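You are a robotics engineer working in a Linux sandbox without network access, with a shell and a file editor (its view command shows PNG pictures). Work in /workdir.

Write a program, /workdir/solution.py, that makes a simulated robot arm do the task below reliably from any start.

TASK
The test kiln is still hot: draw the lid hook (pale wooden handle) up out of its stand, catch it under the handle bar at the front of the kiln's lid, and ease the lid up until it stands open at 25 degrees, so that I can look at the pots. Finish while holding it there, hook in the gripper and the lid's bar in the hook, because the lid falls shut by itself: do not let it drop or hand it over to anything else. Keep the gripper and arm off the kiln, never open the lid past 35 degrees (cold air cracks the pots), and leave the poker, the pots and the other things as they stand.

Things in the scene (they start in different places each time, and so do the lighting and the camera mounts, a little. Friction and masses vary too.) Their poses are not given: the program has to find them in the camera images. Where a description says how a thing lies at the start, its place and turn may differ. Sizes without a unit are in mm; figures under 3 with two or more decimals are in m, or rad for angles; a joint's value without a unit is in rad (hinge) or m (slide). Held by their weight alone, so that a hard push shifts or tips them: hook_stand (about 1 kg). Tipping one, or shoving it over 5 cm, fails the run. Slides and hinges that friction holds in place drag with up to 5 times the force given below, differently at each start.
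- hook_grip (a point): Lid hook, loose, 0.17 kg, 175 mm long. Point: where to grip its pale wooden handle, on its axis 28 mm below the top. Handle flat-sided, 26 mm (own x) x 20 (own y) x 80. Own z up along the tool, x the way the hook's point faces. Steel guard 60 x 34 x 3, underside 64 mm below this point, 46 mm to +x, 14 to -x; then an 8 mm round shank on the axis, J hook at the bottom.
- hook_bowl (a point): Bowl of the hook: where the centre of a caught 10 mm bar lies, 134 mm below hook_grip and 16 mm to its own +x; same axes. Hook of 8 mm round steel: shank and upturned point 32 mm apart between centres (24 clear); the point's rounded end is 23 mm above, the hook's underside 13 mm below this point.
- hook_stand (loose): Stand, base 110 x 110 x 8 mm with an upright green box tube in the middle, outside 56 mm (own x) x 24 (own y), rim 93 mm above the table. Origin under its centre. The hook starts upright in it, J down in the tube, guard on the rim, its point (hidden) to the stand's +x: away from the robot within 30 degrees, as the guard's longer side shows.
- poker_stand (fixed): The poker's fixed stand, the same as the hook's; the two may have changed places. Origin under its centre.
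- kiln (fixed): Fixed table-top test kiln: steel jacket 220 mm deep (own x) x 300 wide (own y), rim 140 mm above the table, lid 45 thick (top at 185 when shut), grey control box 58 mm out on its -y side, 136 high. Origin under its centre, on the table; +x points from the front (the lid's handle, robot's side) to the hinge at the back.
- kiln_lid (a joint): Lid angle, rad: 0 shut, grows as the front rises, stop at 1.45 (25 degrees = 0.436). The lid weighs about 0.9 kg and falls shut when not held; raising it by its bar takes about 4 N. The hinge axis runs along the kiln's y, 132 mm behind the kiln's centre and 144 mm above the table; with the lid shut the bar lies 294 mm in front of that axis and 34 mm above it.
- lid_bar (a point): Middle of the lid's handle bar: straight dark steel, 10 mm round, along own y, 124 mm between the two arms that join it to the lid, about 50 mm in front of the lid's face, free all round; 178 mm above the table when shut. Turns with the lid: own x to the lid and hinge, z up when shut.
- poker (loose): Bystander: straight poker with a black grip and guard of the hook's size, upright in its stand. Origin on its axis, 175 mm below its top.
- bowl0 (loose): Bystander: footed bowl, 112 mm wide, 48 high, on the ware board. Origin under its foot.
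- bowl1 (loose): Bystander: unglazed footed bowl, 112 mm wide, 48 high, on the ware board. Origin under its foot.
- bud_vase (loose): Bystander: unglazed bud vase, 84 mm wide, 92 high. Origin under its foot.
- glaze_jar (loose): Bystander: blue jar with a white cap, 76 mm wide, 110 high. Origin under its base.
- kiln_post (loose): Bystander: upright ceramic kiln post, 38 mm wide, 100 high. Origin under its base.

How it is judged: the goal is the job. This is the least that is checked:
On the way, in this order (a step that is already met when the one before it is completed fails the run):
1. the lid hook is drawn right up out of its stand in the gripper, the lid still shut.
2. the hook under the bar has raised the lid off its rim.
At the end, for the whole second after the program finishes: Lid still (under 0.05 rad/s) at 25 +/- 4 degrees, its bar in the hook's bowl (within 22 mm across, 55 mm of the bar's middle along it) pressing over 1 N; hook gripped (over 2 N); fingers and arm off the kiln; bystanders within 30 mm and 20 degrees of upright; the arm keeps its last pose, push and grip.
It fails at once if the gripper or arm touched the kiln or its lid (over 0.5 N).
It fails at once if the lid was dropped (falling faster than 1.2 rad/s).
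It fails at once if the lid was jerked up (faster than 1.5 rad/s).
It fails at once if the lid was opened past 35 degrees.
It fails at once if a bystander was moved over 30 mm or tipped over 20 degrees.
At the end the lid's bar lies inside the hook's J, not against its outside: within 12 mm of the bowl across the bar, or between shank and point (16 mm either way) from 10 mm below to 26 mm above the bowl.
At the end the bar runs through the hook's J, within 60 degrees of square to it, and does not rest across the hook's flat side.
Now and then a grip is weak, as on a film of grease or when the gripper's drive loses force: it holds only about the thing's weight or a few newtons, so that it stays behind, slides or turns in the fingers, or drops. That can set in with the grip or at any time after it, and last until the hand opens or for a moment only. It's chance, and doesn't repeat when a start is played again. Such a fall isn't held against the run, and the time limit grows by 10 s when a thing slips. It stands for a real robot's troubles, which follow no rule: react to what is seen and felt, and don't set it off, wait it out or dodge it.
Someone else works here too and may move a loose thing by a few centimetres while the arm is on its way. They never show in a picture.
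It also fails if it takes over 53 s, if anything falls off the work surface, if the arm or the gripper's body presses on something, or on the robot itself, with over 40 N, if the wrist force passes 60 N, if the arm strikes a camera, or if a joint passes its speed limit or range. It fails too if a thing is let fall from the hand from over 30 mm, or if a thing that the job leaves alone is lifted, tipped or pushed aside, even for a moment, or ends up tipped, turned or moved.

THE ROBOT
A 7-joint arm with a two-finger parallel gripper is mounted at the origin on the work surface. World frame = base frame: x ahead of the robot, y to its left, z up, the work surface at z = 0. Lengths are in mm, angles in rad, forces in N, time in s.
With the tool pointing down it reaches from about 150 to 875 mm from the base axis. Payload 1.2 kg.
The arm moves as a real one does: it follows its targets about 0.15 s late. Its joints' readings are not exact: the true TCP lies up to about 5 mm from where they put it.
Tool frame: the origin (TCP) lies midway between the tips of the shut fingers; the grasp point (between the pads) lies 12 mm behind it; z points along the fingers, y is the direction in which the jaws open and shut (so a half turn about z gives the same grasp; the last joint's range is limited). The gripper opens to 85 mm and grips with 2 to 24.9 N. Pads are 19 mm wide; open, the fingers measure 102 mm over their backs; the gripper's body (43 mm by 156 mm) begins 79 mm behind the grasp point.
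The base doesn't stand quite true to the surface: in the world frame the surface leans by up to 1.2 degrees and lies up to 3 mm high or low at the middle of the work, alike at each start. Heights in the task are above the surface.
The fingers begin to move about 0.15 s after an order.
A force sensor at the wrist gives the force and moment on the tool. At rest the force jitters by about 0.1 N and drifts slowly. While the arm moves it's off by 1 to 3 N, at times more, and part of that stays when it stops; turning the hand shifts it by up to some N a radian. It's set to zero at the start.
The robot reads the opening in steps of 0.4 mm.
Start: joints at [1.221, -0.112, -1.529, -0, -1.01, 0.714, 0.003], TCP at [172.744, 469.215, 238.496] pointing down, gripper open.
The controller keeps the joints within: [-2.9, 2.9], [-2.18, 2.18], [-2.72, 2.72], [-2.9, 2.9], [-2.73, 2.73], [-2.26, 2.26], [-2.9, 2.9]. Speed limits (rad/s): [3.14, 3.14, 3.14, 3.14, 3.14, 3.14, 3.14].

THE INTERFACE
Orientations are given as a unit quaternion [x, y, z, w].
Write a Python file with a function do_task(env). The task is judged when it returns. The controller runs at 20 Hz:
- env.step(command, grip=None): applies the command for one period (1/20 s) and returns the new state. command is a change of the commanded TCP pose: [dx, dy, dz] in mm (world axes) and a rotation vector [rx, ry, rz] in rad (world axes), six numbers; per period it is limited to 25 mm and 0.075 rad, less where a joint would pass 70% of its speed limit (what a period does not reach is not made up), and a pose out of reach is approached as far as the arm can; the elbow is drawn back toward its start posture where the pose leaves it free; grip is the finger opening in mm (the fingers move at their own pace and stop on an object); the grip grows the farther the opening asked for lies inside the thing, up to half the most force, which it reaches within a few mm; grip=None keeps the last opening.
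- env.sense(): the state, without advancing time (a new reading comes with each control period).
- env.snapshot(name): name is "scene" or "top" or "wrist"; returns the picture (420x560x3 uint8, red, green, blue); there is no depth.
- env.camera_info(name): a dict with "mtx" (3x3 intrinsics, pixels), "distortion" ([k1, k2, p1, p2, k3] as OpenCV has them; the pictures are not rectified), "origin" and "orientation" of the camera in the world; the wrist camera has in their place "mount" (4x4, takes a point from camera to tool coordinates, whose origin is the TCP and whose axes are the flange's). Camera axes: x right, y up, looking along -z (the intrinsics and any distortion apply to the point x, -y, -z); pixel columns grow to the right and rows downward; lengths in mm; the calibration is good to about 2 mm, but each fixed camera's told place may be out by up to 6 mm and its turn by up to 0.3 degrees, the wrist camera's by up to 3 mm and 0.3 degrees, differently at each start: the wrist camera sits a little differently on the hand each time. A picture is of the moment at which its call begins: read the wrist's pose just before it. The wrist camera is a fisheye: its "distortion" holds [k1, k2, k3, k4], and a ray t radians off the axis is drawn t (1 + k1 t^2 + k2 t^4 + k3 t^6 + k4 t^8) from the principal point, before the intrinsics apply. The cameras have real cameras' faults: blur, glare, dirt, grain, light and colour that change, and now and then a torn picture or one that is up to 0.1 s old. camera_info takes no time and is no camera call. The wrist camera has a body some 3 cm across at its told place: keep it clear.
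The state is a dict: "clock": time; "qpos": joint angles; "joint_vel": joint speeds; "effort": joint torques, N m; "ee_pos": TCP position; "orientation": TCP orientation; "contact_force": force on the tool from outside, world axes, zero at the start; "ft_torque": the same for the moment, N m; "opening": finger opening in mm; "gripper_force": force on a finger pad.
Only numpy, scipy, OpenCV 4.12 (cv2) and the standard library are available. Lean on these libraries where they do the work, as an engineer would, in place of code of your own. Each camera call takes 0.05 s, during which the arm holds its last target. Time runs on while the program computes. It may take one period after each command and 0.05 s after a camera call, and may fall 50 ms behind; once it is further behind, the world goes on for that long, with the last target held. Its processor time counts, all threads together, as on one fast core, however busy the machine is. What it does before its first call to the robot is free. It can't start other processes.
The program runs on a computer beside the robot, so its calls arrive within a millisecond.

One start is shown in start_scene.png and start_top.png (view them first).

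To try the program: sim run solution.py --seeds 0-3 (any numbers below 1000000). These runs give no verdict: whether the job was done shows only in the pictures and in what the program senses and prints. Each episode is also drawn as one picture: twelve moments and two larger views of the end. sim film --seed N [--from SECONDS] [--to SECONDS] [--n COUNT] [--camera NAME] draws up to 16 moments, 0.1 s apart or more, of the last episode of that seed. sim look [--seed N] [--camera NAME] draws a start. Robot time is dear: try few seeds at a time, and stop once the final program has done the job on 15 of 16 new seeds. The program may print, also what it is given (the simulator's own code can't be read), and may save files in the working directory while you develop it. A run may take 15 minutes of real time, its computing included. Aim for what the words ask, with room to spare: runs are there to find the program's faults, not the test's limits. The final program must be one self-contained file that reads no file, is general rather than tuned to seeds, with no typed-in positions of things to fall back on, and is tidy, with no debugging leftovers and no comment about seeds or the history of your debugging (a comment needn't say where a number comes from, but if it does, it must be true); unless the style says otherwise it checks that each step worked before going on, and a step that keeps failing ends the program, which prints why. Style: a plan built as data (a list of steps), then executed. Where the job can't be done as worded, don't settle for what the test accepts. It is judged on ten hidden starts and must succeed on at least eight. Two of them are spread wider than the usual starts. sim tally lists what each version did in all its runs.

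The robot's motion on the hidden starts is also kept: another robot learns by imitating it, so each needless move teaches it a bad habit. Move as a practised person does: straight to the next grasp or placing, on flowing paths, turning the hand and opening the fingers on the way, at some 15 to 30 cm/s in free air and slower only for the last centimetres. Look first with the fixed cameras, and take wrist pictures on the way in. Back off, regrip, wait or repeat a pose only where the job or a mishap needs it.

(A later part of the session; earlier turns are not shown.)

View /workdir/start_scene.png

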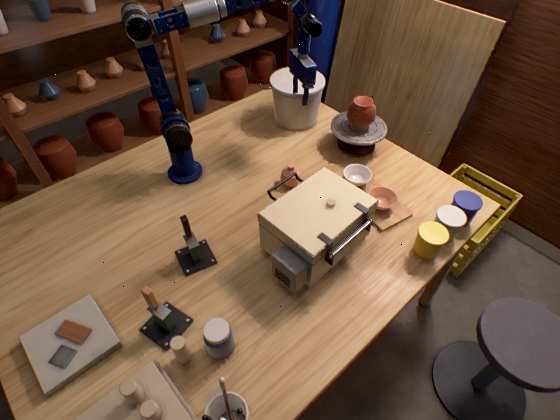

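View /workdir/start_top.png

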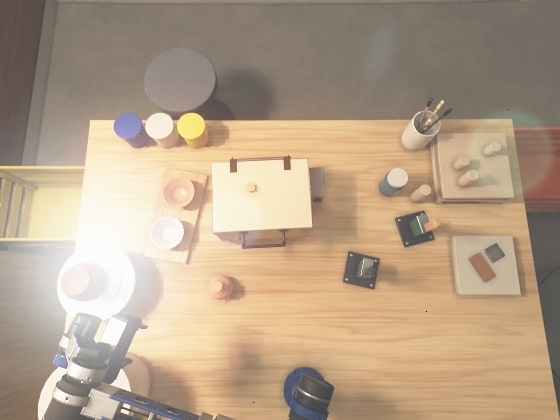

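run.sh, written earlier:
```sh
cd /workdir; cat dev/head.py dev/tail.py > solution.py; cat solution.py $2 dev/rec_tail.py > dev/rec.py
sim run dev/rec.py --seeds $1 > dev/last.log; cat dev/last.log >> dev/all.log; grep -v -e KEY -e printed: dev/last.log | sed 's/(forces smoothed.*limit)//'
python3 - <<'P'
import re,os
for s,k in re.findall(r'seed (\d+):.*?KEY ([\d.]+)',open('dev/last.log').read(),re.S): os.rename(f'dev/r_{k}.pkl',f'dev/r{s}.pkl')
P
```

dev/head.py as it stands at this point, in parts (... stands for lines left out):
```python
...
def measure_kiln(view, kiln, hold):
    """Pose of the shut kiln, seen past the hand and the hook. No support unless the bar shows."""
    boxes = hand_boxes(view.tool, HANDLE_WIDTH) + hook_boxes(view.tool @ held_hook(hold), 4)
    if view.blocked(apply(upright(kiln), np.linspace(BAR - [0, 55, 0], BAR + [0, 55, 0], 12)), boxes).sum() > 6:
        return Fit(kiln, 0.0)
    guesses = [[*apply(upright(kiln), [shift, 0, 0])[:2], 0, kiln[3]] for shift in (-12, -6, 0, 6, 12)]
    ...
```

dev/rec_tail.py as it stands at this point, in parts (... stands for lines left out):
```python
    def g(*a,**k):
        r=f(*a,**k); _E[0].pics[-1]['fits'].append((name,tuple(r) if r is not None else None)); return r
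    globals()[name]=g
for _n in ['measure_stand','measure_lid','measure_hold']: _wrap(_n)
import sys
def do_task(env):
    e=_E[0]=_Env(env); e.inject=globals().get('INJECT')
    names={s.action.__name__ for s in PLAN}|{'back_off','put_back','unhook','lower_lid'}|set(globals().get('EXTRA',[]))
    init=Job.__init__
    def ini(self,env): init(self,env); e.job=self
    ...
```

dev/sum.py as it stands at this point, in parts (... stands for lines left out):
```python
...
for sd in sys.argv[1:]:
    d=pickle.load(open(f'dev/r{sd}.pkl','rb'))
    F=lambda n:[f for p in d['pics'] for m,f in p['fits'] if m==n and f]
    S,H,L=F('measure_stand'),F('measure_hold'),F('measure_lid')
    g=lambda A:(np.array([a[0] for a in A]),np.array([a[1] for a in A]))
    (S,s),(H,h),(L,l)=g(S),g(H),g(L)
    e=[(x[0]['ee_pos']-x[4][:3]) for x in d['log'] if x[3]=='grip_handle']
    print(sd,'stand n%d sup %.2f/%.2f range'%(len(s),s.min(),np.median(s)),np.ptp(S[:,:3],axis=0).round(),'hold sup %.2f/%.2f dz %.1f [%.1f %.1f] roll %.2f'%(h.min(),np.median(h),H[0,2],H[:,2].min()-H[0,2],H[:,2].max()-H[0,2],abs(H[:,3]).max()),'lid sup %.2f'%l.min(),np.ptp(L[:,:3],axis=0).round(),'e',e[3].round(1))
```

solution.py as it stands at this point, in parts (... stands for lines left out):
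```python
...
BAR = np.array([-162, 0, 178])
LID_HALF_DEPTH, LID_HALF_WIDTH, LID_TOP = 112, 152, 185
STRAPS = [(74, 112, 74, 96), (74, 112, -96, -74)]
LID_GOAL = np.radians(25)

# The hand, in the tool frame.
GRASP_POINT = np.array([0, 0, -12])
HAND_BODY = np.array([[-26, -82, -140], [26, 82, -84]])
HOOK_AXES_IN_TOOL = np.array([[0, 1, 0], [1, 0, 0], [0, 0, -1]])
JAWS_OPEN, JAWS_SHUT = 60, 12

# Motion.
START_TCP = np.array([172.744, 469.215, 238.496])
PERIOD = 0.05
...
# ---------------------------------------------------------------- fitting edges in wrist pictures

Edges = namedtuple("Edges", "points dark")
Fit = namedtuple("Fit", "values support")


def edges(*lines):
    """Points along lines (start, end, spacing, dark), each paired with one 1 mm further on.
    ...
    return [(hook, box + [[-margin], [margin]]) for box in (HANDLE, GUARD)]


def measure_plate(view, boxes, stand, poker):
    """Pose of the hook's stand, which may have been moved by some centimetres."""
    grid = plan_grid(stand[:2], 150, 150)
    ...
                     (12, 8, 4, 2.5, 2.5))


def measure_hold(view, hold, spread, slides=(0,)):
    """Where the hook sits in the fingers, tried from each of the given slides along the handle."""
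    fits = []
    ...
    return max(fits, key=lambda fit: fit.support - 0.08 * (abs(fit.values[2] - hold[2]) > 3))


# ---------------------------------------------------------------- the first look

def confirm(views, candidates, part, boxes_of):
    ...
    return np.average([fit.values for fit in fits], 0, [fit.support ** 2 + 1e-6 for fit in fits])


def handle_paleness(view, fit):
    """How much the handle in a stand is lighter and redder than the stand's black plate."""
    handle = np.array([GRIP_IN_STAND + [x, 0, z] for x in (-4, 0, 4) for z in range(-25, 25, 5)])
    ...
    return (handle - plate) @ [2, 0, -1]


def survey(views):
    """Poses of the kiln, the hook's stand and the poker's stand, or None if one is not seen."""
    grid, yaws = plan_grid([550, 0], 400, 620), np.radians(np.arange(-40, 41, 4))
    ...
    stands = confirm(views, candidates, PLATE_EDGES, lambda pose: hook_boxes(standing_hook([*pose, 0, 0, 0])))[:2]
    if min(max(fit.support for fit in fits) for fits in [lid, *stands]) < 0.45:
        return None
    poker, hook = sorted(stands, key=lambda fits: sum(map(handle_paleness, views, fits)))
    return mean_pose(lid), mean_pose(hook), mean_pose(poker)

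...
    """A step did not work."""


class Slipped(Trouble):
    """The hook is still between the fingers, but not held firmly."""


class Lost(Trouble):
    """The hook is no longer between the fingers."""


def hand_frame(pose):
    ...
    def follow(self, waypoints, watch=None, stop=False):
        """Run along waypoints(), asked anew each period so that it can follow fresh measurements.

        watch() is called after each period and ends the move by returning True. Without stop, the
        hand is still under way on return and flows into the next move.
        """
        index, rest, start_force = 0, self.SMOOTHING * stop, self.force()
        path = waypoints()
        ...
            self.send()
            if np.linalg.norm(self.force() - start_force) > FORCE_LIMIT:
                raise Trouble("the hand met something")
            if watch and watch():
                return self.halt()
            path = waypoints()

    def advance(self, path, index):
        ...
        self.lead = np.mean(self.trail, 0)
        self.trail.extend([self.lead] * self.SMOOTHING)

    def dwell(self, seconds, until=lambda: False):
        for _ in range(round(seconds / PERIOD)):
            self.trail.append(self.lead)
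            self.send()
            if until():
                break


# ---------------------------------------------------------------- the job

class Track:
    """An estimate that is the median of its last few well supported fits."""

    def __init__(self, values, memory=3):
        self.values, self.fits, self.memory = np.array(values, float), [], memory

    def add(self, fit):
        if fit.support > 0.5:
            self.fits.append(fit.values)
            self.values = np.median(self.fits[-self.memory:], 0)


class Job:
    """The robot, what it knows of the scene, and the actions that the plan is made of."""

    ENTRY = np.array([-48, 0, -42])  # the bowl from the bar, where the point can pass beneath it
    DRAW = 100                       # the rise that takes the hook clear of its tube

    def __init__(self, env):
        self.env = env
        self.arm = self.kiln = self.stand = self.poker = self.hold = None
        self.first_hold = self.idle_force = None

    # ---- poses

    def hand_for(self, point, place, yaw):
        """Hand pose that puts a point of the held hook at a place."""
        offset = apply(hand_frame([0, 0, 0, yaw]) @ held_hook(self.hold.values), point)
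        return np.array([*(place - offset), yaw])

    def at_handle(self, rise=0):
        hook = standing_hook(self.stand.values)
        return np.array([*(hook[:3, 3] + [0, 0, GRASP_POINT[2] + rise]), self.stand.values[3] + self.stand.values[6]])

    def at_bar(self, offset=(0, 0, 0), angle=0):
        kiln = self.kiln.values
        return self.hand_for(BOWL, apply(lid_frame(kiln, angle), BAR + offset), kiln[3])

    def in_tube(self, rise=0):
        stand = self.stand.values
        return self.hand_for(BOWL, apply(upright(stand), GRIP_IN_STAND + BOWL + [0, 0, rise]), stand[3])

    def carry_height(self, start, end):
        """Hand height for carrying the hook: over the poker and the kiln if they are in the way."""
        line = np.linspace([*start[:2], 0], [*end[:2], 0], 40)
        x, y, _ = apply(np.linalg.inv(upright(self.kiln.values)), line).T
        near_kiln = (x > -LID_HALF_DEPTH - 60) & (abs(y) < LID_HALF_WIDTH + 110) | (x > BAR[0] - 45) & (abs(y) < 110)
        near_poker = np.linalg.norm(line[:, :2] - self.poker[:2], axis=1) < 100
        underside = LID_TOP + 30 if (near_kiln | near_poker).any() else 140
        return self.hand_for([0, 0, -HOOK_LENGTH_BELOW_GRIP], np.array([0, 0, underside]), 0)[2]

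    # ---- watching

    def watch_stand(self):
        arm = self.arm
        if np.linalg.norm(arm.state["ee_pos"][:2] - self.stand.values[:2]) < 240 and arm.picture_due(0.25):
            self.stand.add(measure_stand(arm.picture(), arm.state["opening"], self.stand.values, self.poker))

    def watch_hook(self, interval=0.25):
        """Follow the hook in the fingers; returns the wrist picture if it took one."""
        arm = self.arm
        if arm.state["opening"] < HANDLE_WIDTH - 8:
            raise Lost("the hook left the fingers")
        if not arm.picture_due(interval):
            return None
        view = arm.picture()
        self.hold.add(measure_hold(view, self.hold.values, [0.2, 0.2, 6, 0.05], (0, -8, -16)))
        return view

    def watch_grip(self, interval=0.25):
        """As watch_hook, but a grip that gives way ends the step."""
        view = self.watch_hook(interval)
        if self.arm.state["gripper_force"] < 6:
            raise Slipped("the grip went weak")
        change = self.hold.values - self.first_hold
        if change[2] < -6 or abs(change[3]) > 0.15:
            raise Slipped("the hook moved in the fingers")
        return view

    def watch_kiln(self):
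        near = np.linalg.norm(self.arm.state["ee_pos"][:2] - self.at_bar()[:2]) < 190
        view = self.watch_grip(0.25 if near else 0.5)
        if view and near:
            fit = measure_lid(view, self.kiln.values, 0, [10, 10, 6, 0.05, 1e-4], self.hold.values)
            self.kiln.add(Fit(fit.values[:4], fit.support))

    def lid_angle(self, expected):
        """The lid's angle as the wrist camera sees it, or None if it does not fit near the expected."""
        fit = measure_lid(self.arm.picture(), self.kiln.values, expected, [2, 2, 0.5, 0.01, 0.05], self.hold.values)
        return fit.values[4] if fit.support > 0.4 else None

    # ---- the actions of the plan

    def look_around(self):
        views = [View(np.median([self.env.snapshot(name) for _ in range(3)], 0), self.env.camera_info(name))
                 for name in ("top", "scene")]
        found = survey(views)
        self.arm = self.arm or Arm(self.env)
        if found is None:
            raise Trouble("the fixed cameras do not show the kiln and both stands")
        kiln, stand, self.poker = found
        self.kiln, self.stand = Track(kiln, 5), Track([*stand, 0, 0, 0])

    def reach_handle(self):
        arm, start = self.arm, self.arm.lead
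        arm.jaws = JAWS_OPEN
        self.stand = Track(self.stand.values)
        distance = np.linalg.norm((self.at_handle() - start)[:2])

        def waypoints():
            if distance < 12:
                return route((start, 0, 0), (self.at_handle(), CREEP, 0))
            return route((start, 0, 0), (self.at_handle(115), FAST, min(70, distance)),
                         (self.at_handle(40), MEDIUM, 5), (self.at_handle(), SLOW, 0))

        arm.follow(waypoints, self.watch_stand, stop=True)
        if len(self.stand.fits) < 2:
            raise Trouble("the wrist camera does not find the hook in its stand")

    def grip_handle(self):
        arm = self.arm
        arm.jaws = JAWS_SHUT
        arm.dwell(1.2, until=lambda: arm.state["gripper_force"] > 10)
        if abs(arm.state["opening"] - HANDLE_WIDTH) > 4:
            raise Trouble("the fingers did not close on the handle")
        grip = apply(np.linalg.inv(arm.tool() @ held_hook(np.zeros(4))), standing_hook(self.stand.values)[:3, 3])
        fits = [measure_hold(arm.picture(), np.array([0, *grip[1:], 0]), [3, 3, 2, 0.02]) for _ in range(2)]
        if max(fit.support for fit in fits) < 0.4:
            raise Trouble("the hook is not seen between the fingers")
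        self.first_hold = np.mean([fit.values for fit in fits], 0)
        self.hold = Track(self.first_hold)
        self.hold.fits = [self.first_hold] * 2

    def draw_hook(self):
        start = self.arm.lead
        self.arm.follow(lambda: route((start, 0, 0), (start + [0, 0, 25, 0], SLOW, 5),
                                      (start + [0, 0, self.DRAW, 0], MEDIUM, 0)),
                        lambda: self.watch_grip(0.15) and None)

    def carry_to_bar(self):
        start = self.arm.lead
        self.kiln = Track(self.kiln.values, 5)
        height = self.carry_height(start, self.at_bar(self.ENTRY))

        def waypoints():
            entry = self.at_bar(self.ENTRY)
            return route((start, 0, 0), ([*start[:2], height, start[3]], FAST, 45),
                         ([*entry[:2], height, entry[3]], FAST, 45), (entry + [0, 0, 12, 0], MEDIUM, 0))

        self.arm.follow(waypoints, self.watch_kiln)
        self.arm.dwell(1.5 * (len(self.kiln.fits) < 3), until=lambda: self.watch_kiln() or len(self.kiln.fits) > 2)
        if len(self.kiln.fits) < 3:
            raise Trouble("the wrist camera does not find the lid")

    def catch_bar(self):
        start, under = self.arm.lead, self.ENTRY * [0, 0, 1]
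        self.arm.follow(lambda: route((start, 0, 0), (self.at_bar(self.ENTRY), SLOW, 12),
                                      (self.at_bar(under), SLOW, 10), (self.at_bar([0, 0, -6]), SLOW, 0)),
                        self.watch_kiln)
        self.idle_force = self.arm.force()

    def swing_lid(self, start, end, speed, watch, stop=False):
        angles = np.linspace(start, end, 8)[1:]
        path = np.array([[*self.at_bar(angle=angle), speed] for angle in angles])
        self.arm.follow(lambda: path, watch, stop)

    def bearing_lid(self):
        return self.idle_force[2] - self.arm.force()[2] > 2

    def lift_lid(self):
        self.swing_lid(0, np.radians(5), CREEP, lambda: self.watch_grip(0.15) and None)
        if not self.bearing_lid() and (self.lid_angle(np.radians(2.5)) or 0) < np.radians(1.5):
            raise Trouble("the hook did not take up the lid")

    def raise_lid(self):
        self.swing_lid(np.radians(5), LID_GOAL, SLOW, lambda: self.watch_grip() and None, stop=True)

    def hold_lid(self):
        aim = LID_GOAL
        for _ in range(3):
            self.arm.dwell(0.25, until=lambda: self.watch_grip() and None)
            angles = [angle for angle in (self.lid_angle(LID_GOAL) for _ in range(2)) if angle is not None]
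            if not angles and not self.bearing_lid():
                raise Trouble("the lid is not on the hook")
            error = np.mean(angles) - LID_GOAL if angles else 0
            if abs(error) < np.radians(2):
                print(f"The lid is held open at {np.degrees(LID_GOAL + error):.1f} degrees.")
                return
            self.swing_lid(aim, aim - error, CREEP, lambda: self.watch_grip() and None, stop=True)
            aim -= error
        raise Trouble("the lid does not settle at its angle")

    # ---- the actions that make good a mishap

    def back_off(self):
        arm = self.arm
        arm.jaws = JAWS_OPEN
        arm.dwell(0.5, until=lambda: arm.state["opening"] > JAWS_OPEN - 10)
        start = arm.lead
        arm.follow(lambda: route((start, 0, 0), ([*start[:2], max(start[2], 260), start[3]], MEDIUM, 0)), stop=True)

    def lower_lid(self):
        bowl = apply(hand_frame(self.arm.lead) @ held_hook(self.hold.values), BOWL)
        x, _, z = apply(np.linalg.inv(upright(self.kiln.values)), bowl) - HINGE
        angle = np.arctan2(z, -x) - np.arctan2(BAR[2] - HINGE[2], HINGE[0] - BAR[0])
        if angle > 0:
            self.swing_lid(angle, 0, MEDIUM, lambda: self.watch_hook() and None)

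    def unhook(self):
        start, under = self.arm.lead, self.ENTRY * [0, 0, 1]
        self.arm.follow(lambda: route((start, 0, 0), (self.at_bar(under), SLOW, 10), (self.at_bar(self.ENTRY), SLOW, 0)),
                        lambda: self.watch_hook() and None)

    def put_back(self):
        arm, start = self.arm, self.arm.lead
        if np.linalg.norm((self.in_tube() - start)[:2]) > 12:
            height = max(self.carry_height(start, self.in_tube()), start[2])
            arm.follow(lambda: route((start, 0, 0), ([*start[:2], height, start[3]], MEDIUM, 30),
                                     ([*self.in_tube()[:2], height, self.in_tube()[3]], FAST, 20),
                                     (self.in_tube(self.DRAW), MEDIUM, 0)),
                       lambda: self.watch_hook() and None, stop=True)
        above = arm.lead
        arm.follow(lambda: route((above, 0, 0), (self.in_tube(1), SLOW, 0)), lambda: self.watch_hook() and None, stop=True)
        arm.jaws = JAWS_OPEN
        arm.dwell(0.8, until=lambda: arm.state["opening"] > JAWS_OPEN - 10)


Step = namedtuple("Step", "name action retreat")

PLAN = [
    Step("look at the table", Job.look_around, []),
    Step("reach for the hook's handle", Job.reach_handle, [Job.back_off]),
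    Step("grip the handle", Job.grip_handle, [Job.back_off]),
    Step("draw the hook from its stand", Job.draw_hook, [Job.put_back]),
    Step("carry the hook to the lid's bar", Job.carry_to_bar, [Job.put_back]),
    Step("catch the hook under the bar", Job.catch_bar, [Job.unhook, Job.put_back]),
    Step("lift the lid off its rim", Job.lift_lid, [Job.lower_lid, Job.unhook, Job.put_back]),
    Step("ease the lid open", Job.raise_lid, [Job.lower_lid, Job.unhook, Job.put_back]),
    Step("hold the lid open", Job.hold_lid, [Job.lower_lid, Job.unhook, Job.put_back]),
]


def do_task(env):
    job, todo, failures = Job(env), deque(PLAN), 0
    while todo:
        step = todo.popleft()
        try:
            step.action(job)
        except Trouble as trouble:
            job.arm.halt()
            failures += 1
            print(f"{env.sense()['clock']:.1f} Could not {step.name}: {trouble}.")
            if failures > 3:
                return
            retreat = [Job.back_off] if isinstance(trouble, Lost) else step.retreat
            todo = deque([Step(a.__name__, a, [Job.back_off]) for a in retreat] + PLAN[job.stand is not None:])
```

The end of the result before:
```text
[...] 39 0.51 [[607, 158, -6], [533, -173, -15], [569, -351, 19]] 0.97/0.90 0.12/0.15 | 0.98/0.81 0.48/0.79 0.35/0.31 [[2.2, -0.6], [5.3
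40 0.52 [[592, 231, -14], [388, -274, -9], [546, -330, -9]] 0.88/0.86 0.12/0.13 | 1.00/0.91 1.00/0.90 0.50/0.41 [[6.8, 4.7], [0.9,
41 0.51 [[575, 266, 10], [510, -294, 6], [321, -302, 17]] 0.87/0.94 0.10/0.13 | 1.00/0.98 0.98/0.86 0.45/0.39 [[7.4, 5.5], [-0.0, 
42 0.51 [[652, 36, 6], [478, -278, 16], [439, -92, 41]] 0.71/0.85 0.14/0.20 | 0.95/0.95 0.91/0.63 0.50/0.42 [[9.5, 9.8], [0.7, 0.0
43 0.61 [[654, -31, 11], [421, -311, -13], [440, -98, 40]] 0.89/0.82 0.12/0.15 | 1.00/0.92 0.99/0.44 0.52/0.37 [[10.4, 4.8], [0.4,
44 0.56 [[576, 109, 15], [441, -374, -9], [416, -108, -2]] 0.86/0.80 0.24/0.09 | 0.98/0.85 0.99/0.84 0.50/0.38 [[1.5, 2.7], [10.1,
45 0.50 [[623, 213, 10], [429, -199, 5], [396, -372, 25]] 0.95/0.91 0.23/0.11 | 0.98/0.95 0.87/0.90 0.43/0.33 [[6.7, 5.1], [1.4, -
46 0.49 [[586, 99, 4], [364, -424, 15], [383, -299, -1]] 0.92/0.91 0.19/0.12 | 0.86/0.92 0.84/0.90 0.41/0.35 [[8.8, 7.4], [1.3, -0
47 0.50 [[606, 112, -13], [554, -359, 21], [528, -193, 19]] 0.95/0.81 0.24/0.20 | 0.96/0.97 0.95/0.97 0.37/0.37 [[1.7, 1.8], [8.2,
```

```bash
cd /workdir; python3 - <<'E'
s=open('dev/head.py').read()
s=s.replace("boxes).sum() > 6:","boxes).sum() > 7:")
a=s.index('def handle_paleness'); b=s.index('def survey')
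s=s[:a]+s[b:]
s=s.replace('''def measure_plate(''','''def handle_paleness(view, stand):
    """How much the handle in a stand is lighter and redder than the stand's black plate."""
    handle = np.array([GRIP_IN_STAND + [x, 0, z] for x in (-4, 0, 4) for z in range(-45, 10, 5)])
    plate = np.array([[x, y, PLATE_TOP] for x in (-30, 0, 30) for y in (-46, 46)])
    handle, plate = (np.median(view.sample(view.project(apply(upright(stand), part))[None])[0], 0)
                     for part in (handle, plate))
    return (handle - plate) @ [2, 0, -1]


def measure_plate(''')
s=s.replace("key=lambda fits: sum(map(handle_paleness, views, fits)))","key=lambda fits: sum(map(handle_paleness, views, [fit.values for fit in fits])))")
open('dev/head.py','w').write(s)
s=open('dev/tail.py').read()
a=s.index('# ---------------------------------------------------------------- the job')
s=s[:a]
s=s.replace('''class Slipped(Trouble):
    """The hook is still between the fingers, but not held firmly."""


class Lost(Trouble):
    """The hook is no longer between the fingers."""
''','''class LeftInStand(Trouble):
    """The hook slid out of the fingers while still in its tube."""


class Dropped(Trouble):
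    """The hook fell from the fingers."""
''')
s=s.replace('''        watch() is called after each period and ends the move by returning True. Without stop, the
        hand is still under way on return and flows into the next move.
''','''        watch() is called after each period. Without stop, the hand is still under way on return
        and flows into the next move.
''').replace('''            if watch and watch():
                return self.halt()
''','''            if watch:
                watch()
''').replace('''    def dwell(self, seconds, until=lambda: False):
        for _ in range(round(seconds / PERIOD)):
            self.trail.append(self.lead)
            self.send()
            if until():
                break
''','''    def dwell(self, seconds, watch=None, until=lambda: False):
        """Stay put for at most the given time; returns whether until() came true."""
        for _ in range(round(seconds / PERIOD)):
            if until():
                break
            self.trail.append(self.lead)
            self.send()
            if watch:
                watch()
        return until()

    def open_jaws(self):
        self.jaws = JAWS_OPEN
        self.dwell(0.8, until=lambda: self.state["opening"] > JAWS_OPEN - 15)

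    def close_jaws(self):
        self.jaws = JAWS_SHUT
        self.dwell(1.0, until=lambda: self.state["gripper_force"] > 10)
        if abs(self.state["opening"] - HANDLE_WIDTH) > 4 or self.state["gripper_force"] < WEAK_GRIP:
            raise Trouble("the fingers did not close firmly on the handle")
''')
s+='''# ---------------------------------------------------------------- the job

class Track:
    """An estimate that is the median of its last few well supported fits."""

    def __init__(self, values, memory=3):
        self.values, self.fits = np.array(values, float), deque(maxlen=memory)

    def add(self, fit):
        if fit.support > GOOD_SUPPORT:
            self.fits.append(fit.values)
            self.values = np.median(self.fits, 0)

    def confirmed(self, count, tolerance):
        """Whether that many fits agree with the estimate on x and y."""
        return sum(np.linalg.norm((fit - self.values)[:2]) < tolerance for fit in self.fits) >= count


class Job:
    """The robot, what it knows of the scene, and the actions that the plan is made of."""

    ENTRY = np.array([-48, 0, -42])  # the bowl from the bar, before the point passes beneath it
    UNDER = np.array([1, 0, -42])    # and after
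    DRAW = 100                       # the rise that takes the hook clear of its tube
    HOVER = 115                      # the rise above the grip at which the empty hand travels

    def __init__(self, env):
        self.env, self.arm = env, Arm(env)
        self.kiln = self.stand = self.poker = self.fallen = None
        self.hold = self.first_hold = self.idle_force = None

    # ---- poses

    def hand_for(self, point, place, yaw):
        """Hand pose that puts a point of the held hook at a place."""
        offset = apply(hand_frame([0, 0, 0, yaw]) @ held_hook(self.hold.values), point)
        return np.array([*(place - offset), yaw])

    def at_handle(self, rise=0):
        stand = self.stand.values
        return np.array([*(standing_hook(stand)[:3, 3] + GRASP_POINT + [0, 0, rise]), stand[3] + stand[6]])

    def at_bar(self, offset=(0, 0, 0), angle=0):
        kiln = self.kiln.values
        return self.hand_for(BOWL, apply(lid_frame(kiln, angle), BAR + offset), kiln[3])

    def in_tube(self, rise=0):
        stand = self.stand.values
        return self.hand_for(BOWL, apply(upright(stand), GRIP_IN_STAND + BOWL + [0, 0, rise]), stand[3])

    def bowl(self):
        return apply(self.arm.tool() @ held_hook(self.hold.values), BOWL)

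    def distance_to(self, pose):
        return np.linalg.norm(self.arm.state["ee_pos"][:2] - pose[:2])

    def carry_height(self, start, end):
        """Hand height for carrying the hook: over the poker and the kiln if they are in the way."""
        line = np.linspace([*start[:2], 0], [*end[:2], 0], 40)
        x, y, _ = apply(np.linalg.inv(upright(self.kiln.values)), line).T
        near_kiln = (x > -LID_HALF_DEPTH - 70) & (abs(y) < LID_HALF_WIDTH + 110)
        near_bar = (x > BAR[0] - 55) & (abs(y) < 110)
        near_poker = np.linalg.norm(line[:, :2] - self.poker[:2], axis=1) < 100
        underside = LID_TOP + 35 if (near_kiln | near_bar | near_poker).any() else 140
        return self.hand_for([0, 0, -HOOK_LENGTH_BELOW_GRIP], np.array([0, 0, underside]), 0)[2]

    def carry(self, goal, watch):
        """Up, across and down to goal(), in one rounded path."""
        start = self.arm.lead
        height = max(self.carry_height(start, goal()), start[2], goal()[2])

        def waypoints():
            x, y, _, yaw = end = goal()
            return route((start, 0, 0), ([*start[:2], height, start[3]], FAST, 45),
                         ([x, y, height, yaw], FAST, 45), (end, MEDIUM, 0))

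        self.arm.follow(waypoints, watch)

    # ---- watching

    def watch_stand(self):
        arm = self.arm
        if self.distance_to(self.stand.values) > 240 or not arm.picture_due(0.2):
            return
        view = arm.picture()
        fit = measure_stand(view, arm.state["opening"], self.stand.values, self.poker)
        if handle_paleness(view, fit.values) < 1.5:
            return
        overhead = self.distance_to(self.at_handle()) < 15
        if overhead and fit.support > 0.65 and np.linalg.norm((fit.values - self.stand.values)[:2]) > 18:
            self.stand.fits.clear()
        self.stand.add(fit)
        if self.distance_to(self.at_handle()) > 15 and arm.lead[2] < self.at_handle(45)[2]:
            raise Trouble("the stand was moved from under the hand")

    def watch_hook(self, interval=0.2):
        """Follow the hook in the fingers; returns the wrist picture if it took one."""
        arm = self.arm
        if arm.state["opening"] < HANDLE_WIDTH - 8:
            in_tube = self.distance_to(self.in_tube()) < 12 and arm.state["ee_pos"][2] < self.at_handle(125)[2]
            raise (LeftInStand if in_tube else Dropped)("the hook slipped out of the fingers")
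        if not arm.picture_due(interval):
            return None
        view = arm.picture()
        guess = np.r_[self.first_hold[:2], self.hold.values[2:]]
        self.hold.add(measure_hold(view, [guess - [0, 0, slide, 0] for slide in (0, 6, 12, 18, -6)], [0.2, 0.2, 6, 0.05]))
        return view

    def watch_grip(self, interval=0.25):
        """As watch_hook, but a grip that gives way ends the step."""
        view = self.watch_hook(interval)
        if self.arm.state["gripper_force"] < WEAK_GRIP and self.arm.state["opening"] > HANDLE_WIDTH - 2:
            raise Trouble("the grip went weak")
        _, _, slide, roll = self.hold.fits[-1] - self.first_hold
        if abs(slide) > 7.5 or abs(roll) > 0.2:
            self.hold.values = self.hold.fits[-1]
            raise Trouble("the hook moved in the fingers")
        return view

    def watch_kiln(self):
        near = self.distance_to(self.at_bar()) < 130
        view = self.watch_grip(0.15 if near else 0.4)
        if view and near:
            self.kiln.add(measure_kiln(view, self.kiln.values, self.hold.values))

    def watch_tube(self):
        view = self.watch_hook(0.3)
        if view and self.distance_to(self.in_tube()) < 100:
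            boxes = hand_boxes(view.tool, HANDLE_WIDTH) + hook_boxes(view.tool @ held_hook(self.hold.values), 3)
            plate = measure_plate(view, lambda pose: boxes, self.stand.values, self.poker)
            self.stand.add(Fit(np.r_[plate.values[:2], self.stand.values[2], plate.values[3], 0, 0, 0], plate.support))

    def lid_angle(self, expected):
        """The lid's angle as the wrist camera sees it, or None unless it shows the bar in the bowl."""
        fit = measure_lid(self.arm.picture(), self.kiln.values, expected, self.hold.values)
        lid = lid_frame(fit.values, fit.values[4])
        across, along, up = apply(np.linalg.inv(lid), self.bowl()) - BAR
        caught = abs(across) < 10 and abs(along) < 45 and abs(up) < 14
        return fit.values[4] if fit.support > GOOD_SUPPORT and caught else None

    def bearing_lid(self):
        return self.idle_force[2] - self.arm.force()[2] > 2.5

    def take_hold(self, guesses, spread):
        """Note how the freshly gripped hook sits in the fingers."""
        fits = [measure_hold(self.arm.picture(), guesses, spread) for _ in range(2)]
        best = max(fits, key=lambda fit: fit.support)
        if best.support < 0.4:
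            raise Trouble("the hook is not seen between the fingers")
        self.first_hold, self.hold = best.values, Track(best.values)
        self.hold.fits.extend([best.values] * 2)

    # ---- the actions of the plan

    def look_around(self):
        views = [View(np.median([self.env.snapshot(name) for _ in range(3)], 0), self.env.camera_info(name))
                 for name in ("top", "scene")]
        found = survey(views)
        if found is None:
            raise Trouble("the fixed cameras do not show the kiln and both stands")
        kiln, stand, self.poker = found
        self.kiln, self.stand = Track(kiln), Track([*stand, 0, 0, 0])

    def reach_handle(self):
        arm, start = self.arm, self.arm.lead
        arm.jaws = JAWS_OPEN
        self.stand = Track(self.stand.values)
        distance = self.distance_to(self.at_handle())
        if distance > 12 or start[2] > self.at_handle(60)[2]:
            arm.follow(lambda: route((start, 0, 0), (self.at_handle(self.HOVER), FAST, min(60, distance)),
                                     (self.at_handle(52), MEDIUM, 0)), self.watch_stand)
        if not arm.dwell(1.5, self.watch_stand, until=lambda: self.stand.confirmed(2, 5)):
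            missing = Trouble if self.hold is None else Dropped
            raise missing("the wrist camera does not show the hook in its stand")
        if arm.lead[2] > self.at_handle(45)[2]:
            arm.follow(lambda: np.array([[*self.at_handle(45), MEDIUM]]), self.watch_stand)
        arm.follow(lambda: np.array([[*self.at_handle(), SLOW]]), self.watch_stand, stop=True)

    def grip_handle(self):
        self.arm.close_jaws()
        ideal = self.arm.tool() @ held_hook(np.zeros(4))
        _, dy, dz = apply(np.linalg.inv(ideal), standing_hook(self.stand.values)[:3, 3])
        self.take_hold([np.array([0, dy, dz, 0])], [3, 3, 1.5, 0.02])

    def draw_hook(self):
        start = self.arm.lead
        self.arm.follow(lambda: route((start, 0, 0), (start + [0, 0, 25, 0], SLOW, 5),
                                      (start + [0, 0, self.DRAW, 0], MEDIUM, 0)), lambda: self.watch_grip(0.15))

    def carry_to_bar(self):
        self.kiln = Track(self.kiln.values, 7)
        self.carry(lambda: self.at_bar(self.ENTRY + [0, 0, 12]), self.watch_kiln)

    def catch_bar(self):
        arm = self.arm
        arm.follow(lambda: route((arm.lead, 0, 0), (self.at_bar(self.ENTRY + [10, 0, 0]), SLOW, 0)), self.watch_kiln)
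        if not arm.dwell(1.5, self.watch_kiln, until=lambda: self.kiln.confirmed(2, 4)):
            raise Trouble("the wrist camera does not show the lid's bar")
        start = arm.lead
        arm.follow(lambda: route((start, 0, 0), (self.at_bar(self.UNDER), SLOW, 10),
                                 (self.at_bar([1, 0, -6]), SLOW, 0)), self.watch_kiln)
        self.idle_force = arm.force()

    def swing_lid(self, start, end, speed, watch, stop=False):
        """Take the bowl along the bar's arc between two lid angles."""
        angles = np.linspace(start, end, 8)
        self.arm.follow(lambda: np.array([[*self.at_bar(angle=angle), speed] for angle in angles]), watch, stop)

    def lift_lid(self):
        self.swing_lid(0, LID_AJAR, CREEP, lambda: self.watch_grip(0.15))
        if not self.bearing_lid() and (self.lid_angle(LID_AJAR / 2) or 0) < LID_AJAR / 4:
            raise Trouble("the hook did not take up the lid")

    def raise_lid(self):
        self.swing_lid(LID_AJAR, LID_GOAL, SLOW, self.watch_grip, stop=True)

    def hold_lid(self):
        aim = LID_GOAL
        for _ in range(3):
            self.arm.dwell(0.25, self.watch_grip)
            angles = [angle for angle in (self.lid_angle(aim), self.lid_angle(aim)) if angle is not None]
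            if not angles and not self.bearing_lid():
                raise Trouble("the lid is not on the hook")
            angle = np.mean(angles) if angles else LID_GOAL
            if abs(angle - LID_GOAL) < np.radians(2):
                print(f"The lid is held open at {np.degrees(angle):.1f} degrees, "
                      f"{'as the wrist camera sees it' if angles else 'going by the hand and its load'}.")
                return
            self.swing_lid(aim, aim + LID_GOAL - angle, CREEP, self.watch_grip, stop=True)
            aim += LID_GOAL - angle
        raise Trouble("the lid does not settle at its angle")

    # ---- the actions that make good a mishap

    def let_go(self):
        self.arm.open_jaws()

    def back_off(self):
        self.arm.open_jaws()
        x, y, z, yaw = self.arm.lead
        self.arm.follow(lambda: np.array([[x, y, max(z, LID_TOP + 75), yaw, MEDIUM]]), stop=True)

    def lower_lid(self):
        x, _, z = apply(np.linalg.inv(upright(self.kiln.values)), self.bowl()) - HINGE
        angle = np.arctan2(z, -x) - np.arctan2(BAR[2] - HINGE[2], HINGE[0] - BAR[0])
        if angle > 0.1:
            self.swing_lid(angle, 0.1, MEDIUM, self.watch_hook)
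        if angle > 0:
            self.swing_lid(min(angle, 0.1), 0, SLOW, self.watch_hook)

    def unhook(self):
        start = self.arm.lead
        across = apply(np.linalg.inv(upright(self.kiln.values)), self.bowl())[0] - BAR[0]
        if across > self.ENTRY[0] + 10:
            self.arm.follow(lambda: route((start, 0, 0), (self.at_bar([min(across, 0), 0, self.UNDER[2]]), SLOW, 8),
                                          (self.at_bar(self.ENTRY), SLOW, 0)), self.watch_hook)

    def put_back(self):
        arm = self.arm
        if self.distance_to(self.in_tube()) > 10 or self.bowl()[2] > RIM_HEIGHT + 15:
            self.stand = Track(self.stand.values)
            self.carry(lambda: self.in_tube(self.DRAW), self.watch_tube)
            arm.dwell(0.6, self.watch_tube)
        slide = self.hold.values[2]

        def watch():
            self.watch_hook(0.15)
            if self.hold.values[2] > slide + 7.5 and self.bowl()[2] > RIM_HEIGHT - 15:
                raise Trouble("the hook missed its tube")

        if self.bowl()[2] > RIM_HEIGHT - 15:
            arm.follow(lambda: np.array([[*self.in_tube(60), CREEP]]), watch)
        seat = np.r_[arm.lead[:2], self.in_tube()[2], arm.lead[3]]
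        arm.follow(lambda: np.array([[*seat, SLOW]]), watch, stop=True)
        arm.open_jaws()

    def lift_clear(self):
        x, y, z, yaw = self.arm.lead
        self.arm.follow(lambda: np.array([[x, y, max(z, self.in_tube(self.DRAW)[2]), yaw, SLOW]]),
                        self.watch_hook, stop=True)

#FALLEN
'''
open('dev/tail.py','w').write(s)
open('dev/fallen.py','w').write('''    def find_fallen(self):
        self.arm.open_jaws()
        self.arm.dwell(1.0)
        self.arm.picture()
        raise SystemError
    def reach_fallen(self): pass
    def grip_fallen(self): pass
    def hang_hook(self): pass
''')
open('dev/plan.py','w').write('''

# ---------------------------------------------------------------- the plan

# After a step fails, its retreat is run and the hook is fetched anew.
Step = namedtuple("Step", "name action retreat")

LOOK = Step("find the kiln and the stands", Job.look_around, [])
LET_GO = Step("open the fingers", Job.let_go, [])
BACK_OFF = Step("back off", Job.back_off, [])
PUT_BACK_AGAIN = [Step("lift the hook clear", Job.lift_clear, []), Step("try the tube again", Job.put_back, [])]
PUT_BACK = [Step("put the hook back for a fresh grip", Job.put_back, PUT_BACK_AGAIN)]
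UNHOOK = [Step("take the hook from under the bar", Job.unhook, [])] + PUT_BACK
SHUT_LID = [Step("lower the lid", Job.lower_lid, [])] + UNHOOK

FROM_STAND = [
    Step("reach for the hook's handle", Job.reach_handle, [BACK_OFF, LOOK]),
    Step("grip the handle", Job.grip_handle, [LET_GO]),
    Step("draw the hook from its stand", Job.draw_hook, PUT_BACK),
]
FROM_TABLE = [
    Step("find the fallen hook", Job.find_fallen, [BACK_OFF]),
    Step("reach for the fallen hook", Job.reach_fallen, [BACK_OFF]),
    Step("grip the fallen hook", Job.grip_fallen, [BACK_OFF]),
    Step("stand the hook up in the fingers", Job.hang_hook, []),
]
OPEN_LID = [
    Step("carry the hook to the lid's bar", Job.carry_to_bar, PUT_BACK),
    Step("catch the hook under the bar", Job.catch_bar, UNHOOK),
    Step("lift the lid off its rim", Job.lift_lid, SHUT_LID),
    Step("ease the lid open", Job.raise_lid, SHUT_LID),
    Step("hold the lid open", Job.hold_lid, SHUT_LID),
]
PLAN = [LOOK] + FROM_STAND + OPEN_LID
MOST_FAILURES = 5


def replan(step, trouble):
    """The steps to run after a failed one; none if there is no safe way on."""
    if step is LOOK:
        return PLAN
    if isinstance(trouble, Dropped):
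        return FROM_TABLE + OPEN_LID
    if isinstance(trouble, LeftInStand):
        return [LET_GO] + FROM_STAND + OPEN_LID
    if not step.retreat:
        return []
    return step.retreat + (FROM_TABLE if step in FROM_TABLE else FROM_STAND) + OPEN_LID


def do_task(env):
    job, todo, failures = Job(env), deque(PLAN), 0
    while todo:
        step = todo.popleft()
        try:
            step.action(job)
        except Trouble as trouble:
            job.arm.halt()
            failures += 1
            todo = deque(replan(step, trouble) if failures < MOST_FAILURES else [])
            print(f"Could not {step.name}: {trouble}. {'Trying again.' if todo else 'Giving up.'}")
''')
s=open('dev/head.py').read()
a=s.index('def measure_hold'); b=s.index('# ---------------------------------------------------------------- the first look')
s=s[:a]+'''def measure_hold(view, guesses, spread):
    """Where the hook sits in the fingers. The first guess is kept unless another fits clearly better."""
    fits = []
    for guess in guesses:
        boxes = hand_boxes(view.tool, HANDLE_WIDTH) + hook_boxes(view.tool @ held_hook(guess))
        fits.append(fit_edges(view, [(HOOK_EDGES, lambda v: view.tool @ held_hook(v))], guess, spread, boxes,
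                              (3, 2, 2)))
    best = max(fits, key=lambda fit: fit.support)
    return best if best.support > fits[0].support + 0.08 else fits[0]


'''+s[b:]
s=s.replace("LID_GOAL = np.radians(25)","LID_AJAR, LID_GOAL = np.radians([5, 25])").replace("JAWS_OPEN, JAWS_SHUT = 60, 12\n","JAWS_OPEN, JAWS_SHUT = 60, 12\nWEAK_GRIP = 6\n").replace('''Fit = namedtuple("Fit", "values support")
''','''Fit = namedtuple("Fit", "values support")
GOOD_SUPPORT = 0.5
''')
open('dev/head.py','w').write(s)
E
sed -i 's#cat dev/head.py dev/tail.py > solution.py#cat dev/head.py dev/tail.py dev/fallen.py dev/plan.py | grep -v "^\#FALLEN" > solution.py#' dev/run.sh
sed -i "s/\['measure_stand','measure_lid','measure_hold'\]/[n for n in list(globals()) if n.startswith('measure_') and n!='measure_plate']/; s/names={s.action.__name__ for s in PLAN}|/names={s.action.__name__ for s in PLAN+FROM_TABLE}|{'let_go','lift_clear'}|/" dev/rec_tail.py
sed -i "s/F('measure_lid')/F('measure_kiln')/; s/(S,s),(H,h),(L,l)=g(S),g(H),g(L)/L=[x for x in L if x[1]>0]; (S,s),(H,h),(L,l)=g(S),g(H),g(L)/; s/'lid sup %.2f'%l.min()/'lid n%d sup %.2f'%(len(l),l.min())/" dev/sum.py
cat > dev/mkinj.py <<'E'
import sys,pickle
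# seed:phase:delay:opening
T={}
for a in sys.argv[1:]:
    sd,ph,dl,op=a.split(':'); T['%.2f'%pickle.load(open(f'dev/s{sd}.pkl','rb'))['scene'][1]['origin'][0]]=(ph,float(dl),float(op))
open('dev/inj.py','w').write(f'''
_T={T!r}
_st=dict(t=None,done=False)
def INJECT(e,grip):
    ph,dl,op=_T.get('%.2f'%e.camera_info('scene')['origin'][0],('',0,0)); t=e.sense()['clock']
    if _st['t'] is None and e.phase==ph and t-e.t0>=dl: _st['t']=t
    if _st['t'] is None or _st['done']: return grip
    if grip>40 or (op>27 and t-_st['t']>.2): _st['done']=True; return grip
    return op
''')
E
python3 dev/mkinj.py 16:carry_to_bar:1.5:31 17:carry_to_bar:0.7:31 18:catch_bar:0.2:31 19:lift_lid:0.2:31 20:carry_to_bar:1.2:25.3 21:lift_lid:0.0:25.5; bash dev/run.sh 16-21 dev/inj.py | grep -v -e File -e '^      '
```

```text
seed 16: ran (12.27 s, 0.52 s of it while the program computed)
  peaks : {'wrist_N': 3.46, 'joint_speed': 0.22}
    Could not carry the hook to the lid's bar: the grip went weak. Trying again.
    Could not put the hook back for a fresh grip: the hook slipped out of the fingers. Trying again.
    Traceback (most recent call last):
    SystemError
    
    reach_handle@0.0 grip_handle@5.7 draw_hook@6.3 carry_to_bar@7.1 put_back@8.9 find_fallen@9.3
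    end t=10.8 F [-0.3  2.   0.3] grip 60.1 0.0 hold [ 0.78 -0.36 -2.43  0.  ] first [ 0.86 -0.36 -1.15  0.  ]
seed 17: ran (10.36 s, 0.56 s of it while the program computed)
  peaks : {'wrist_N': 2.75, 'joint_speed': 0.37}
    Could not carry the hook to the lid's bar: the grip went weak. Trying again.
    Could not put the hook back for a fresh grip: the hook slipped out of the fingers. Trying again.
    Traceback (most recent call last):
    SystemError
    
    reach_handle@0.0 grip_handle@4.7 draw_hook@5.3 carry_to_bar@6.1 put_back@7.1 find_fallen@7.4
    end t=8.9 F [ 0.5 -1.1  0.3] grip 60.1 0.0 hold [ 1.05  0.43 -1.59 -0.02] first [ 1.07  0.45 -1.44  0.  ]
seed 18: ran (12.95 s, 0.5 s of it while the program computed)
  peaks : {'wrist_N': 2.72, 'joint_speed': 0.35}
    Could not catch the hook under the bar: the grip went weak. Trying again.
    Could not put the hook back for a fresh grip: the hook slipped out of the fingers. Trying again.
    Traceback (most recent call last):
    SystemError
    
    reach_handle@0.0 grip_handle@5.0 draw_hook@5.5 carry_to_bar@6.4 catch_bar@9.2 unhook@9.6 put_back@9.9 find_fallen@10.0
    end t=11.5 F [ 1.5 -0.4  0.1] grip 60.1 0.0 hold [-0.33 -1.04 -2.78  0.  ] first [-0.36 -1.03 -1.4   0.01]
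seed 19: ran (14.26 s, 0.51 s of it while the program computed)
  peaks : {'wrist_N': 3.79, 'joint_speed': 0.38}
    Could not lift the lid off its rim: the grip went weak. Trying again.
    Could not take the hook from under the bar: the hook slipped out of the fingers. Trying again.
    Traceback (most recent call last):
    SystemError
    
    reach_handle@0.0 grip_handle@5.1 draw_hook@5.7 carry_to_bar@6.5 catch_bar@9.4 lift_lid@10.5 lower_lid@11.0 unhook@11.1 find_fallen@11.3
    end t=12.8 F [ 0.1 -0.4 -0.2] grip 60.1 0.0 hold [ 2.   -0.   -1.74 -0.02] first [ 2.09 -0.02 -0.91 -0.  ]
seed 20: ran (13.27 s, 0.53 s of it while the program computed)
  peaks : {'wrist_N': 6.97, 'joint_speed': 0.48}
    The lid is held open at 24.4 degrees, as the wrist camera sees it.
    reach_handle@0.0 grip_handle@5.0 draw_hook@5.6 carry_to_bar@6.4 catch_bar@7.7 lift_lid@8.9 raise_lid@9.8 hold_lid@11.4
    end t=11.8 F [-0.5 -2.3 -5.5] grip 25.9 12.5 hold [ 0.46  0.28 -1.51 -0.01] first [ 0.54  0.28 -1.3  -0.  ]
seed 21: ran (16.54 s, 0.54 s of it while the program computed)
  peaks : {'wrist_N': 6.86, 'joint_speed': 0.26}
    Could not draw the hook from its stand: the grip went weak. Trying again.
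    The lid is held open at 25.1 degrees, as the wrist camera sees it.
    reach_handle@0.0 grip_handle@4.9 draw_hook@5.4 put_back@5.6 reach_handle@6.3 grip_handle@7.0 draw_hook@7.6 carry_to_bar@8.4 catch_bar@11.1 lift_lid@12.2 raise_lid@13.0 hold_lid@14.6
    end t=15.1 F [-0.2 -1.3 -6.6] grip 25.9 12.5 hold [ 0.15  0.03 -4.11 -0.09] first [0.23 0.02 0.25 0.01]
seed 16 drawn, picture: /workdir/pics/film_73_16.png
seed 17 drawn, picture: /workdir/pics/film_73_17.png
seed 18 drawn, picture: /workdir/pics/film_73_18.png
seed 19 drawn, picture: /workdir/pics/film_73_19.png
seed 20 drawn, picture: /workdir/pics/film_73_20.png
seed 21 drawn, picture: /workdir/pics/film_73_21.png
6 run
```

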